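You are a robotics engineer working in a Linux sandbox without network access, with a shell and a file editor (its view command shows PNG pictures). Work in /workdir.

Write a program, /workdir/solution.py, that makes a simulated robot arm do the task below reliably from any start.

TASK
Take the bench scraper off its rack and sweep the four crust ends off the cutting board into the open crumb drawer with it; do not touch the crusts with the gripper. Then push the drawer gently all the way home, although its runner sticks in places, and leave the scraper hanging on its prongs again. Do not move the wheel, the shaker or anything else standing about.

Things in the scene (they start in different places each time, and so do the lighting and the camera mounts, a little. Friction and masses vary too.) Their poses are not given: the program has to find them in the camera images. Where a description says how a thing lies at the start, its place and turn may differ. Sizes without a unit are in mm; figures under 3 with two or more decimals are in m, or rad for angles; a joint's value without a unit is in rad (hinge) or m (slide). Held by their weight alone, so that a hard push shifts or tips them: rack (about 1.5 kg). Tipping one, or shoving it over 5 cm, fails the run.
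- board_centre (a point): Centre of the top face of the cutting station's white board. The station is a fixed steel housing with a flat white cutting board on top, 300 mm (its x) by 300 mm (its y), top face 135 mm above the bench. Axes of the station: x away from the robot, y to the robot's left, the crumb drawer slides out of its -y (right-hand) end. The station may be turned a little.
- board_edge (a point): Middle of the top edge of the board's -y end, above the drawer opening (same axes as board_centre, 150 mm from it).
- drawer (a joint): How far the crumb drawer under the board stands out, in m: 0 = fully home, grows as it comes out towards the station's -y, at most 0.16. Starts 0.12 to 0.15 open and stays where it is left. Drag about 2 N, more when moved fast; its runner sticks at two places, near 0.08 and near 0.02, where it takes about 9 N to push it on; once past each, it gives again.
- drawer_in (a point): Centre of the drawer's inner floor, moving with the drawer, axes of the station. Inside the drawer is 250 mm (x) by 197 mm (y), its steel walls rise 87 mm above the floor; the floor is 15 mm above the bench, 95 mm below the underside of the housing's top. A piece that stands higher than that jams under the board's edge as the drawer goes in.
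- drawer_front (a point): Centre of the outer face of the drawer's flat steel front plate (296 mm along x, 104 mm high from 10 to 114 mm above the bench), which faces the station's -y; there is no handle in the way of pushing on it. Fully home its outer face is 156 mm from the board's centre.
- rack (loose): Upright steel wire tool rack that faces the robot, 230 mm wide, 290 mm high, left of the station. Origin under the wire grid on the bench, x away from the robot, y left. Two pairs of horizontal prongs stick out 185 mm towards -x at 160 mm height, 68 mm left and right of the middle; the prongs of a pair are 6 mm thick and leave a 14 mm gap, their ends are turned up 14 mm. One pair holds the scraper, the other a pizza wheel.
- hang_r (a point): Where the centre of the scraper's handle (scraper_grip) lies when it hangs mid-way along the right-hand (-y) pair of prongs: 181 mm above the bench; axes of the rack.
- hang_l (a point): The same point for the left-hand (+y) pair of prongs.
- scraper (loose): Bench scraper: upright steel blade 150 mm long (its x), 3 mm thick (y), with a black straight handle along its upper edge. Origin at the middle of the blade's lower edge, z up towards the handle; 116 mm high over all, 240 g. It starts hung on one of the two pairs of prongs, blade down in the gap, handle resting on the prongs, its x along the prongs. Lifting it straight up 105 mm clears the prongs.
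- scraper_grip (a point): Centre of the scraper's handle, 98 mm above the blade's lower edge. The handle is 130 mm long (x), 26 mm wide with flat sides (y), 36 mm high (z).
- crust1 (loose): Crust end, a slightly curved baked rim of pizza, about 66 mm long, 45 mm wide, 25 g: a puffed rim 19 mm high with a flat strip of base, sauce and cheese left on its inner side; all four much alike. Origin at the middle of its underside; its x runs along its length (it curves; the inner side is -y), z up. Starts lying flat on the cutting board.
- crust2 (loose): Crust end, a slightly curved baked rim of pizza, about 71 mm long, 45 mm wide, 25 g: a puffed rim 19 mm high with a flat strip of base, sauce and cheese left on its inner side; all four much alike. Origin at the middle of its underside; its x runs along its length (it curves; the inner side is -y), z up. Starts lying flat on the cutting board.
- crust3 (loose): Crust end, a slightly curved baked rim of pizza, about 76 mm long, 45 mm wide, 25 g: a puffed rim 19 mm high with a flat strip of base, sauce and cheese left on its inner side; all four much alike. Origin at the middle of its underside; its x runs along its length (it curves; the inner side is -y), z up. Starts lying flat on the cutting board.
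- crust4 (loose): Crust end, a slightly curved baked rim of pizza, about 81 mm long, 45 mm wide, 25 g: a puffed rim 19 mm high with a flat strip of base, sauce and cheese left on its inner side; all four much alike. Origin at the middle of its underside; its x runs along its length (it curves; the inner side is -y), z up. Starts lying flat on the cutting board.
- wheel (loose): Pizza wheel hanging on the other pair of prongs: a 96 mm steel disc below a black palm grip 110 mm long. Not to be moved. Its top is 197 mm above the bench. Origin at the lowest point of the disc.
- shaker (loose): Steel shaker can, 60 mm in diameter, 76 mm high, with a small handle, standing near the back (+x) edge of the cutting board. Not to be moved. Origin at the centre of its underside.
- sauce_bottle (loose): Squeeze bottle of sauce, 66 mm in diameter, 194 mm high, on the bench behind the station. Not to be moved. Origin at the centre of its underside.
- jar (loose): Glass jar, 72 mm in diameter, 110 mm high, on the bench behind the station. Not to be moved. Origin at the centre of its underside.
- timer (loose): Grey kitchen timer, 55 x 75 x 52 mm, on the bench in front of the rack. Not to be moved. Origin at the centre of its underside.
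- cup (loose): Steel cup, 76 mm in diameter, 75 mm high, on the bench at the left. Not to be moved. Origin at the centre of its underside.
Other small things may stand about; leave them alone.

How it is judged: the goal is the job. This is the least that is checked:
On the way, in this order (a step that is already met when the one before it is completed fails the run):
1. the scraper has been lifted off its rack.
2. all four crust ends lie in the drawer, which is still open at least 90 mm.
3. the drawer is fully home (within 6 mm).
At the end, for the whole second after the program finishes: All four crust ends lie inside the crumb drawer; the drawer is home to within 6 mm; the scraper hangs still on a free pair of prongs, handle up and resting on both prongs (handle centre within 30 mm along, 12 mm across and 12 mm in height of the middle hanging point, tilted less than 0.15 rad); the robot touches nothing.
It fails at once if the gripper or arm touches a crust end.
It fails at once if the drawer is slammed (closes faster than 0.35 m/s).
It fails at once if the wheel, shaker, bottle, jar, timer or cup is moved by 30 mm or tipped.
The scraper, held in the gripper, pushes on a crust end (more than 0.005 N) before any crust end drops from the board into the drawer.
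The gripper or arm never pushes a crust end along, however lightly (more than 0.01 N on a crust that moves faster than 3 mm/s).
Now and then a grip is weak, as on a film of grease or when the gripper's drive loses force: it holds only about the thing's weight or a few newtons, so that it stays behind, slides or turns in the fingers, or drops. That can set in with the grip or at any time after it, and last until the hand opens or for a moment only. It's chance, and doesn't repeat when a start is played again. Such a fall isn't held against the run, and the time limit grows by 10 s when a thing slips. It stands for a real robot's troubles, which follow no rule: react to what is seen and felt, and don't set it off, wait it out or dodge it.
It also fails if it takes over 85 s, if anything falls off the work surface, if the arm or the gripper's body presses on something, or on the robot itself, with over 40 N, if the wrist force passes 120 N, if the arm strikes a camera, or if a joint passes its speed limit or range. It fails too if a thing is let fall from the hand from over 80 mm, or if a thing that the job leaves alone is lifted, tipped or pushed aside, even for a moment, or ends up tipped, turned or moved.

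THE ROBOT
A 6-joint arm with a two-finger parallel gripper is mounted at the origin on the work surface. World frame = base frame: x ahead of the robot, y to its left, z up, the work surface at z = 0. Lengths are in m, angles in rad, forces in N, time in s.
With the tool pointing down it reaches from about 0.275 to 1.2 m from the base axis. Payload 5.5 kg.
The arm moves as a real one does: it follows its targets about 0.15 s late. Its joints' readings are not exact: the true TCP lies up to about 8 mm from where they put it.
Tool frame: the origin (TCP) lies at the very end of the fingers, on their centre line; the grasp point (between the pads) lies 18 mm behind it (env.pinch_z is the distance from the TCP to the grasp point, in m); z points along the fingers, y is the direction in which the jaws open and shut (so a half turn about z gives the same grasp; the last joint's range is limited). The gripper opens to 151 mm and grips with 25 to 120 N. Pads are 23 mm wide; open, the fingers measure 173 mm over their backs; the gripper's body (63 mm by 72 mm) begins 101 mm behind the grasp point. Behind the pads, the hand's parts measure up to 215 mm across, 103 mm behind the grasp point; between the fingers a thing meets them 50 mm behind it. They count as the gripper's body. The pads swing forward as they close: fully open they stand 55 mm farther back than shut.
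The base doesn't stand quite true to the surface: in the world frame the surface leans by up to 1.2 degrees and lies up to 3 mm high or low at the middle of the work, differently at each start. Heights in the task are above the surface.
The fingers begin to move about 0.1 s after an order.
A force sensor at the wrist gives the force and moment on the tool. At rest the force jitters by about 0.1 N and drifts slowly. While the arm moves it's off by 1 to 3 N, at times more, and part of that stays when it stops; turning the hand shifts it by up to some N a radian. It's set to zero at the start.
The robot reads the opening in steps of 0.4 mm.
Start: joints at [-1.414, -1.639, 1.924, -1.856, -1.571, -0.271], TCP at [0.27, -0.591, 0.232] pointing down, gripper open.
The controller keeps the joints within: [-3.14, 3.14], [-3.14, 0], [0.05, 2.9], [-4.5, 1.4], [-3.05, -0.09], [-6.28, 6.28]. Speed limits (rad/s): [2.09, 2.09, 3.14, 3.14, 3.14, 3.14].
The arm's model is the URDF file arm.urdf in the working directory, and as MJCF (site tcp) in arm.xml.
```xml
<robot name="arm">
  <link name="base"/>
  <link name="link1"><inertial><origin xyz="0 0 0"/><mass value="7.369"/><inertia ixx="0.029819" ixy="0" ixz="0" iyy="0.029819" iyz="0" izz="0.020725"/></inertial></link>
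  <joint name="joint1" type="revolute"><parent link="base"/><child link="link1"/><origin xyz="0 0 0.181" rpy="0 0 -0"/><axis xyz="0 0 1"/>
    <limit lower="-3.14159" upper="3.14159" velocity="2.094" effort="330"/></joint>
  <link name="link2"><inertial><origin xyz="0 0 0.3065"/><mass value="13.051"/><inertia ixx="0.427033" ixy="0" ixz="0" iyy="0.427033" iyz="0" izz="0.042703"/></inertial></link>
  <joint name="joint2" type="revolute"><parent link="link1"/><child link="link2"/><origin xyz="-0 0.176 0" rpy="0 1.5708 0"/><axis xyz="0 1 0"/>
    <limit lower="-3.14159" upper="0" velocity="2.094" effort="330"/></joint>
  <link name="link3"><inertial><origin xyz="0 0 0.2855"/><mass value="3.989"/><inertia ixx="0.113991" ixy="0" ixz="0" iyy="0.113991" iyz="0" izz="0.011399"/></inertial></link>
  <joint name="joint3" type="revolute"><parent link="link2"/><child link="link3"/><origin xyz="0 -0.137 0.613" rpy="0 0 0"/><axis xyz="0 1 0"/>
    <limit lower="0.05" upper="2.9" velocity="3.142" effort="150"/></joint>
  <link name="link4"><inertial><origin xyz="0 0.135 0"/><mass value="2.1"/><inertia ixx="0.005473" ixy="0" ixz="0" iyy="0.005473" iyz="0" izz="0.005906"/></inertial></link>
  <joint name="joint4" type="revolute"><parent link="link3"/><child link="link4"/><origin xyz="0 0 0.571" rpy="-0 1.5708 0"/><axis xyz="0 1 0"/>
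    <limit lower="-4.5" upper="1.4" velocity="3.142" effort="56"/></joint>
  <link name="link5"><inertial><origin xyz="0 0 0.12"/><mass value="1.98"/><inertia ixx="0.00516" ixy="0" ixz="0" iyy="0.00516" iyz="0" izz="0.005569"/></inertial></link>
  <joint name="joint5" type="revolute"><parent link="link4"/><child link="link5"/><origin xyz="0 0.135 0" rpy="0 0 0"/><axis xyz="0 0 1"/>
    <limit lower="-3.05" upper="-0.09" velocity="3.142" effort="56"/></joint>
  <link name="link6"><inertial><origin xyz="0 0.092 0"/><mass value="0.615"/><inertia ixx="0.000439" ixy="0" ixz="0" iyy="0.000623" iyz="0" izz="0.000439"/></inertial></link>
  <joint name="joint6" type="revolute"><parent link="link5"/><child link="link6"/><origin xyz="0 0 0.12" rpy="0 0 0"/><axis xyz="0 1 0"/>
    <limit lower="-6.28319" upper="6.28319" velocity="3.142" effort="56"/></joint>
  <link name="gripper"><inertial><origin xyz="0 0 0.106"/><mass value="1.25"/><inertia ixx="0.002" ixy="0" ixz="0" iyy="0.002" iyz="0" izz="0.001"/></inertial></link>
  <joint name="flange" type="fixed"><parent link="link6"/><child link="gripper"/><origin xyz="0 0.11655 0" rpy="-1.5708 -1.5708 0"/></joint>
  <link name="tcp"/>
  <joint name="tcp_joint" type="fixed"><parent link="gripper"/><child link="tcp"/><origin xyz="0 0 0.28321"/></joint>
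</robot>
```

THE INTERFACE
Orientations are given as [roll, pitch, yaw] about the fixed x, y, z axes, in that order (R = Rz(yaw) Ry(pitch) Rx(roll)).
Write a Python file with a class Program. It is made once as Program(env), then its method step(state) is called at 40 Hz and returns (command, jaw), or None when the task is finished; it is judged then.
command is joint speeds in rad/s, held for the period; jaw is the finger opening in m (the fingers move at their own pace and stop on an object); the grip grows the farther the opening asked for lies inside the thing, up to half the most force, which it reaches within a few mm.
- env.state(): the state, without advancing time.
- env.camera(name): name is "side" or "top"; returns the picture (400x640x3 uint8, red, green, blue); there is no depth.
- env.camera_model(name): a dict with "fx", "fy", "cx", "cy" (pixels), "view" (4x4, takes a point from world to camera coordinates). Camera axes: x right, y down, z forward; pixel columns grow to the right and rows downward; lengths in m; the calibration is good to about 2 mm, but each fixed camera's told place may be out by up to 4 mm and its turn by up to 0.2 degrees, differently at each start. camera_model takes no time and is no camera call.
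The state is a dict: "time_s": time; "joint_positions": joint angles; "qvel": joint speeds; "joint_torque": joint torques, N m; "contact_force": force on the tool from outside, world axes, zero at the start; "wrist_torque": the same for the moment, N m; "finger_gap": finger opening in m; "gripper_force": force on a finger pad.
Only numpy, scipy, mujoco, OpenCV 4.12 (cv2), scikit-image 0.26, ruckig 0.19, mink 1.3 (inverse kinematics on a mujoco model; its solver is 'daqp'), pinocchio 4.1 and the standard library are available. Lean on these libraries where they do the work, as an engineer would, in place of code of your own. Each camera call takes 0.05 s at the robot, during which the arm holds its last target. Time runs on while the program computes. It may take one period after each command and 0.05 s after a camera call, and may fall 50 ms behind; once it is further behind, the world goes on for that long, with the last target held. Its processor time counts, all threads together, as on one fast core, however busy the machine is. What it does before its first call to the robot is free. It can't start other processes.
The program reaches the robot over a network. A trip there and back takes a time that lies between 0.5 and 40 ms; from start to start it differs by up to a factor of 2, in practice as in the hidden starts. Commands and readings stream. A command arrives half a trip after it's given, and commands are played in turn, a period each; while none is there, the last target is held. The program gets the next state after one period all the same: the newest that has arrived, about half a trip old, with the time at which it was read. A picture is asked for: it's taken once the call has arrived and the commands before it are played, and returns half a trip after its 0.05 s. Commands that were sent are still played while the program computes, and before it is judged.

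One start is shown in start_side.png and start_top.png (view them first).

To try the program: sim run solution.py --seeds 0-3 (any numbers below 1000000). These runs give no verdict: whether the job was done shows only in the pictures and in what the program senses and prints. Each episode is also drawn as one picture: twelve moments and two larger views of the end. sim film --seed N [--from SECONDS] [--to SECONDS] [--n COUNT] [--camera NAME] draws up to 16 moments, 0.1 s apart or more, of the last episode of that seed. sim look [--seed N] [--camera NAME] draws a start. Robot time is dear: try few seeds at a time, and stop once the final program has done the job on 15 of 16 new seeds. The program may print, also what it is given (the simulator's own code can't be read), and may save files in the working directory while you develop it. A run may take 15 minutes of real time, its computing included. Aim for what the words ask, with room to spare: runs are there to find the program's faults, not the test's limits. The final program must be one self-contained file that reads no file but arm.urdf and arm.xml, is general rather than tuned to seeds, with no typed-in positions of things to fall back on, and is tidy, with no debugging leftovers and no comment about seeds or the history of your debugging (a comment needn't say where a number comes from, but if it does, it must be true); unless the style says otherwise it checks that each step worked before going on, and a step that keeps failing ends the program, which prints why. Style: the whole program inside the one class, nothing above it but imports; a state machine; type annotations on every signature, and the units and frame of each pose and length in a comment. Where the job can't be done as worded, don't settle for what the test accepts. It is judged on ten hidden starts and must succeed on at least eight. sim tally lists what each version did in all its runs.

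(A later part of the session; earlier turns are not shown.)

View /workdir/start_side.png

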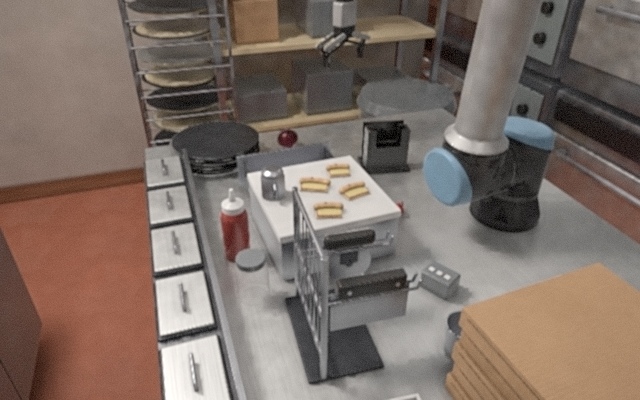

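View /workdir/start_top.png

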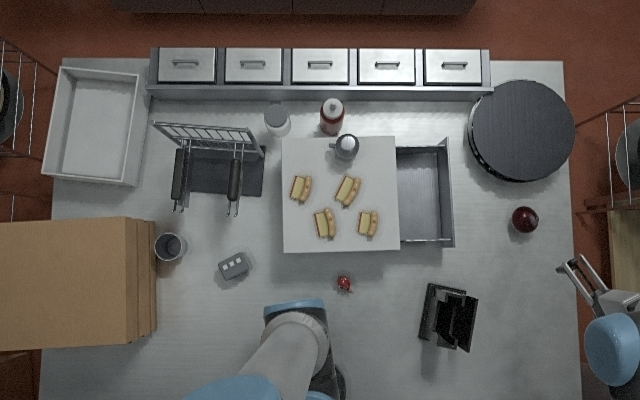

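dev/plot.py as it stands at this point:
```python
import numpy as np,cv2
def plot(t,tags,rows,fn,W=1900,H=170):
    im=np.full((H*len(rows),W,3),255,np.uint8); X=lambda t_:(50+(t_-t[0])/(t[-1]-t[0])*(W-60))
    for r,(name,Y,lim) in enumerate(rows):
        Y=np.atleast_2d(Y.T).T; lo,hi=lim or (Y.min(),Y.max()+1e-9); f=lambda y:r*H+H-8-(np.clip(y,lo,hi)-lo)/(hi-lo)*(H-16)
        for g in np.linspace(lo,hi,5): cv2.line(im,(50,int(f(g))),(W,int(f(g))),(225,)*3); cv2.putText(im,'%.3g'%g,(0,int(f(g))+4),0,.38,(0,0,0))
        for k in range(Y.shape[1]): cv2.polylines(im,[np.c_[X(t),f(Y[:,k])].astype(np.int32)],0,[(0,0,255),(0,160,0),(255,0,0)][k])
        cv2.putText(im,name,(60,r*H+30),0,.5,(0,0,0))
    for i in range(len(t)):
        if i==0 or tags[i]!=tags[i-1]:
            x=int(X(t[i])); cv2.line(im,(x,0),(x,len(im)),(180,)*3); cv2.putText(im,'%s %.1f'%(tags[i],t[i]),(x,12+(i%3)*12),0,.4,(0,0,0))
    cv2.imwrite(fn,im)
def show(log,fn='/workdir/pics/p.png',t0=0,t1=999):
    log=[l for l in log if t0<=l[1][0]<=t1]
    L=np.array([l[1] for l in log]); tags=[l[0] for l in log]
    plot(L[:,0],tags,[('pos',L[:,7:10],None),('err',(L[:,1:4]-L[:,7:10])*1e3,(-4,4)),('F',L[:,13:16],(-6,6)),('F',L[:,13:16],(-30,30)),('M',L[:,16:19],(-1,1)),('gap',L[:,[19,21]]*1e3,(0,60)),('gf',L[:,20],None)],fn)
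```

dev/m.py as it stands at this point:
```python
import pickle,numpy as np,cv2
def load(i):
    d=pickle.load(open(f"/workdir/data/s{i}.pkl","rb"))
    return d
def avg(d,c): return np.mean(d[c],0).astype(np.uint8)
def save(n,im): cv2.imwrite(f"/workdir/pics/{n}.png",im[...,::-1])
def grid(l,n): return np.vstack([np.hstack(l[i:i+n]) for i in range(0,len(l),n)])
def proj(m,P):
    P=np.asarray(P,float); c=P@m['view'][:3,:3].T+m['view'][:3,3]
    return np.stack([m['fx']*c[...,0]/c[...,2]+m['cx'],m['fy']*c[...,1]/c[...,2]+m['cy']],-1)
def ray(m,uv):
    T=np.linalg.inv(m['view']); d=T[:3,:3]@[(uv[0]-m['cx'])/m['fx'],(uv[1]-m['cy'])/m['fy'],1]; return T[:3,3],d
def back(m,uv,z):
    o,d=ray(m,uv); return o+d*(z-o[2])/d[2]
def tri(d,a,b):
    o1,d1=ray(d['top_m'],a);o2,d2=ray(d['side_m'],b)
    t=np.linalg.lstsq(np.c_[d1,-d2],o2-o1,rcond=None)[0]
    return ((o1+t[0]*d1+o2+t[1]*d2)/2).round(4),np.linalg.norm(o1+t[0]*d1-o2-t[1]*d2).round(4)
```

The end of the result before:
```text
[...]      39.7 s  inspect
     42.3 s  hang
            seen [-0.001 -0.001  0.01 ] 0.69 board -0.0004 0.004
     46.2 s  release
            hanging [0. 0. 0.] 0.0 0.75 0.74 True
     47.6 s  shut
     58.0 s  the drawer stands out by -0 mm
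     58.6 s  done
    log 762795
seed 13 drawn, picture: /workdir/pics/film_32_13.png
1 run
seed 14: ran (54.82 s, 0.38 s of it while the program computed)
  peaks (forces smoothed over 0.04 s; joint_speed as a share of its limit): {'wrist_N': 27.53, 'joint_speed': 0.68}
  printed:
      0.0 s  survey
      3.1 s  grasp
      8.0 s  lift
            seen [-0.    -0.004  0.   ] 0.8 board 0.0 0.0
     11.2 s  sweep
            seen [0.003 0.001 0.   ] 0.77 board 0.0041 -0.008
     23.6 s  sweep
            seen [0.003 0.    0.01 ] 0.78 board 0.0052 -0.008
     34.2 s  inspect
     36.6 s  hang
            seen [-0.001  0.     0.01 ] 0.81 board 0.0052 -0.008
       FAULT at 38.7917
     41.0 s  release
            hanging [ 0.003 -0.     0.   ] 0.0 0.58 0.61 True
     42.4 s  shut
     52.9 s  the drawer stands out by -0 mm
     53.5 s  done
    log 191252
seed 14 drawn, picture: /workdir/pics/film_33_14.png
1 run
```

```bash
cd /workdir; sim film --seed 7 --from 7.5 --to 13.5 --n 12; cd dev; python -c "
from plot import *;from m import *
log,im,_=pickle.load(open('../data/run_724687.pkl','rb')); show(log,t0=6,t1=16)"
```

View /workdir/pics/p.png

View /workdir/pics/film_30_7.png

```text
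picture: /workdir/pics/part_0_7.png
```

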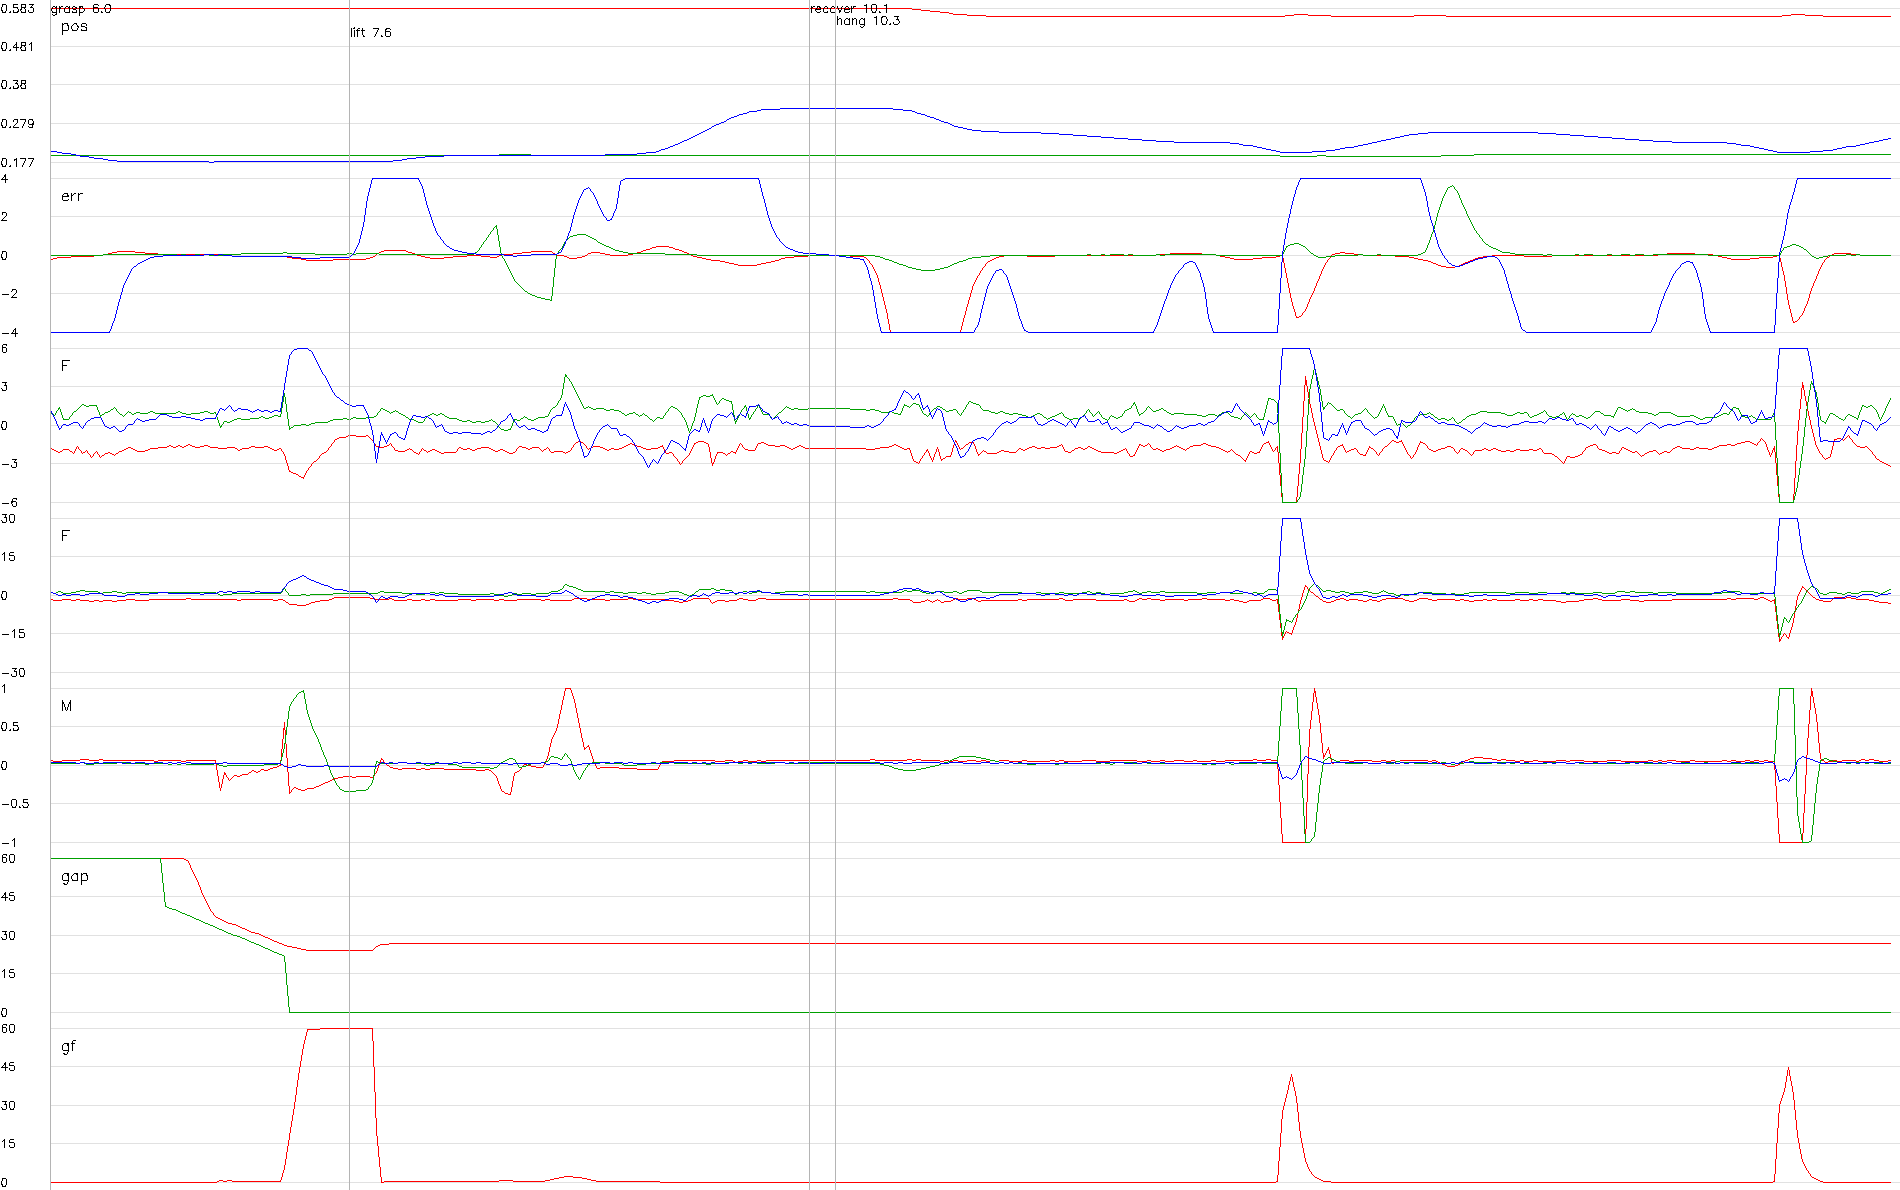

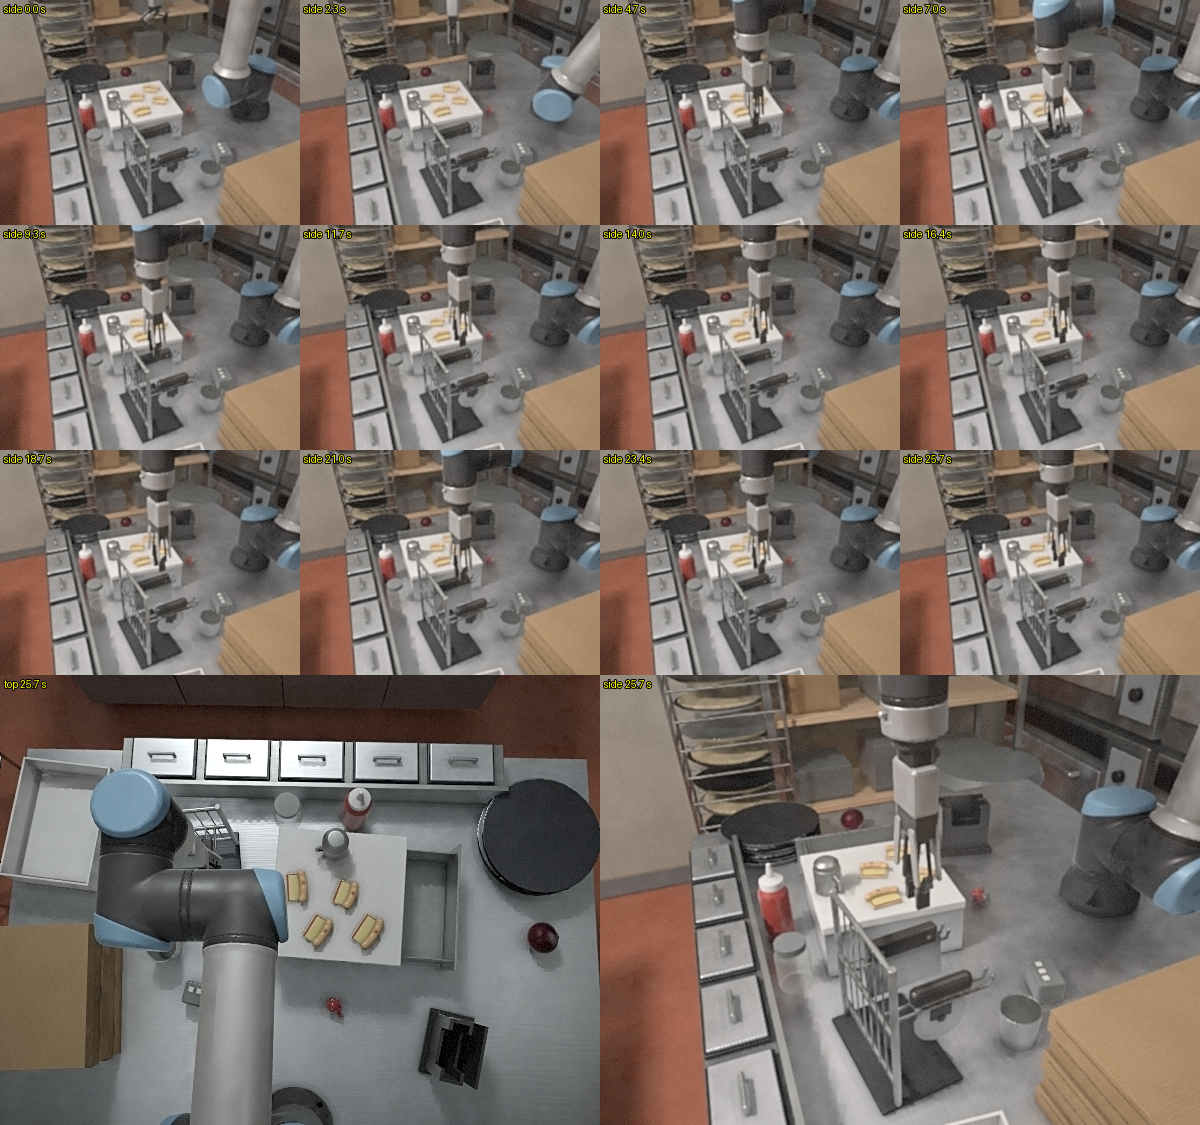

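```bash
cd /workdir/dev; python -c "
from plot import *;from m import *
import glob
np.set_printoptions(suppress=True,linewidth=200,precision=4)
log,im,_=pickle.load(open('../data/run_2301.pkl','rb'))
L=np.array([x[1] for x in log if 19.3<x[1][0]<22.6]); print(L[::3,[0,2,3,9,13,14,15,16,17,19,20,21]])
for f in glob.glob('../data/run_*'):
  log,im,_=pickle.load(open(f,'rb')); G=np.array([x[1] for x in log if x[0]=='grasp']); L=np.array([x[1] for x in log if x[0]=='lift'])
  S=np.array([x[1] for x in log if x[0]=='sweep'])
  mx=0
  if len(S):
    st=(S[:,3]<S[:,3].min()+.008)&(np.gradient(S[:,2])<-.001); runs=np.split(np.where(st)[0],np.where(np.diff(np.where(st)[0])>20)[0]+1)
    mx=[round(float(np.convolve(S[r[0]:r[-1],15],np.ones(10)/10,'valid').max()-S[r[0]-6:r[0]-3,15].mean()),2) for r in runs if len(r)>20]
  print(f[-10:],round(G[-43:-40,15].mean()-L[24:27,15].mean(),2),mx)
"
```

```text
[[19.3167 -0.0922  0.2276  0.2274  0.0126 -0.9679 -2.7049  0.0592  0.0027  0.024  60.3294  0.    ]
 [19.3917 -0.1005  0.2275  0.2274  1.1503 -1.683  -2.5699  0.0856 -0.0119  0.024  60.329   0.    ]
 [19.4667 -0.1087  0.2275  0.2273  0.6729 -1.6771 -1.245   0.079  -0.0047  0.024  60.3293  0.    ]
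 [19.5417 -0.117   0.2274  0.2273  0.0712 -1.5265 -2.1645  0.0792  0.0061  0.024  60.3292  0.    ]
 [19.6167 -0.1252  0.2274  0.2272 -0.015  -1.4507 -2.5232  0.056   0.0201  0.0255 22.2167  0.    ]
 [19.6917 -0.1307  0.2273  0.2273  0.8463 -0.4126 -0.3486 -0.0045 -0.0197  0.0263  1.2987  0.    ]
 [19.8833 -0.1307  0.2273  0.2273  0.6898 -1.3661  0.1687  0.3747 -0.0367  0.0263  2.0484  0.    ]
 [19.9583 -0.1307  0.2273  0.2273  0.211  -1.548  -0.0891  0.2774 -0.0332  0.0263  1.7596  0.    ]
 [20.0333 -0.1307  0.2273  0.2273  0.3316 -0.8853 -0.2052  0.4289 -0.0446  0.0263  1.9045  0.    ]
 [20.1083 -0.1307  0.2264  0.2273  0.3386 -0.6013 -0.2524  0.4271 -0.0356  0.0263  1.9351  0.    ]
 [20.1833 -0.1307  0.2272  0.2272 -0.8249 -0.3908  3.7017  0.5141  0.4585  0.0263  2.4938  0.033 ]
 [20.2583 -0.1307  0.2272  0.2269 -0.8269 -0.443   5.9974  0.503   0.4853  0.0263  3.2686  0.033 ]
 [20.3333 -0.1307  0.2272  0.227   0.3988 -1.2918  0.0363  0.0766 -0.0157  0.0278  0.      0.033 ]
 [20.4083 -0.1307  0.2272  0.2271  0.2621 -1.4569  0.06    0.034  -0.0065  0.0328  0.      0.033 ]
 [20.4833 -0.1307  0.2272  0.2271  0.2446 -1.5257  0.1858  0.0404 -0.0118  0.0331  0.      0.033 ]
 [20.5583 -0.1307  0.227   0.2272  0.2579 -1.4772  0.3231  0.034  -0.002   0.0331  0.      0.033 ]
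 [20.6333 -0.1307  0.2259  0.2272  0.26   -1.5367  0.2671  0.0355 -0.0049  0.0331  0.      0.033 ]
 [20.7083 -0.1307  0.2258  0.2268  0.4785 -1.6128  0.1818  0.0397 -0.0087  0.0331  0.      0.033 ]
 [20.7833 -0.1307  0.2258  0.2263  0.4627 -1.6657 -0.3903  0.0479 -0.0146  0.0331  0.      0.033 ]
 [20.8583 -0.1307  0.2258  0.226   0.2895 -1.4881 -0.2393  0.0727 -0.0093  0.0331  0.      0.033 ]
 [20.9333 -0.1307  0.2258  0.2259  0.4376 -1.6354  0.0492  0.0401 -0.0007  0.0331  0.033   0.033 ]
 [21.0083 -0.1307  0.2258  0.2259  0.2571 -1.7403 -0.0517  0.0289 -0.0083  0.0331  0.0138  0.0412]
 [21.0833 -0.1307  0.2258  0.2258  0.327  -1.7122  0.0943  0.0258  0.0059  0.0331  0.0265  0.039 ]
 [21.1583 -0.1307  0.2258  0.2258  0.3682 -1.753   0.0086  0.0477 -0.005   0.0381  0.      0.0367]
 [21.2333 -0.1307  0.2258  0.2258  0.2904 -1.6958 -0.0017  0.0466 -0.0123  0.0385  0.      0.0345]
 [21.3083 -0.1307  0.2258  0.2258  0.3758 -1.7117 -0.122   0.0424 -0.0093  0.0362  0.      0.0322]
 [21.3833 -0.1307  0.2258  0.2258  0.3332 -1.7497 -0.0441  0.0446 -0.0147  0.0339  0.      0.03  ]
 [21.4583 -0.1307  0.2258  0.2258  0.4234 -0.8781 -0.1019  0.2065 -0.0035  0.0316  0.      0.0277]
 [21.5333 -0.1307  0.2258  0.2258  0.3385 -1.6022 -0.2149  0.051  -0.0158  0.0297  0.      0.0255]
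 [21.6083 -0.1305  0.2258  0.2258  0.3941 -1.58   -0.1106  0.088  -0.0328  0.0274  0.      0.0232]
 [21.6833 -0.1302  0.2259  0.226  -1.0817 -0.1643  4.5489  0.6215  0.5136  0.0255 16.9139  0.    ]
 [21.7583 -0.1302  0.226   0.2262 -1.0004 -2.3212  3.9919 -0.1882  0.5903  0.024  51.8527  0.    ]
 [21.8333 -0.1303  0.2261  0.2263  0.2269 -3.0066  3.0919 -0.5091  0.0658  0.024  59.9971  0.    ]
 [21.9083 -0.1305  0.2261  0.2263  0.6615 -2.9806  2.4208 -0.4766 -0.0794  0.024  59.9742  0.    ]
 [21.9833 -0.1306  0.2261  0.2263  0.8979 -2.8005  1.8266 -0.3662 -0.1974  0.024  59.8121  0.    ]
 [22.0583 -0.1306  0.2268  0.2264  1.1073 -2.3571  1.5985 -0.2086 -0.2522  0.024  59.8022  0.    ]
 [22.1333 -0.1306  0.2314  0.2264  0.9864 -2.3948 -0.7118 -0.1252 -0.1939  0.024  59.9752  0.    ]
 [22.2083 -0.1306  0.2386  0.2272  0.331  -1.5783 -4.3264  0.0621  0.0178  0.024  60.1903  0.    ]
 [22.2833 -0.1306  0.2461  0.2308  1.1049 -1.8438 -3.6302  0.0561  0.0009  0.024  60.2223  0.    ]
 [22.3583 -0.1306  0.2536  0.2369  0.3108 -1.3381 -2.2336  0.048  -0.0043  0.024  60.2414  0.    ]
 [22.4333 -0.1306  0.2595  0.244   0.5757 -1.4211 -3.3044  0.0495  0.0061  0.024  60.2407  0.    ]
 [22.5083 -0.1306  0.2611  0.2511  1.0064 -1.942  -2.6707  0.0648  0.0016  0.024  60.2392  0.    ]
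 [22.5833 -0.1308  0.2611  0.2567  0.1425 -1.9434 -2.7208 -0.0411 -0.0167  0.024  59.7484  0.    ]]
765573.pkl 3.01 [0.29, 0.54]
762795.pkl 2.71 [0.81, 0.46]
652723.pkl 1.88 [0.28, 1.05]
254363.pkl 2.16 [0.47, 0.56]
620940.pkl 2.77 [0.23, -0.05]
269234.pkl 2.71 [0.84, 0.84]
414115.pkl 2.92 [0.81, 0.32]
191252.pkl 2.73 [0.21, 0.43]
992469.pkl 2.41 [0.44, 0.38]
168733.pkl 1.81 [0.72, 0.69]
724687.pkl 1.18 0
_45055.pkl 2.68 [0.19, 1.18]
957860.pkl 2.49 [0.49, 0.63]
126132.pkl 2.46 [0.23, 1.23]
516608.pkl 3.72 [0.9, 0.07]
n_2301.pkl 3.24 [1.0]
```

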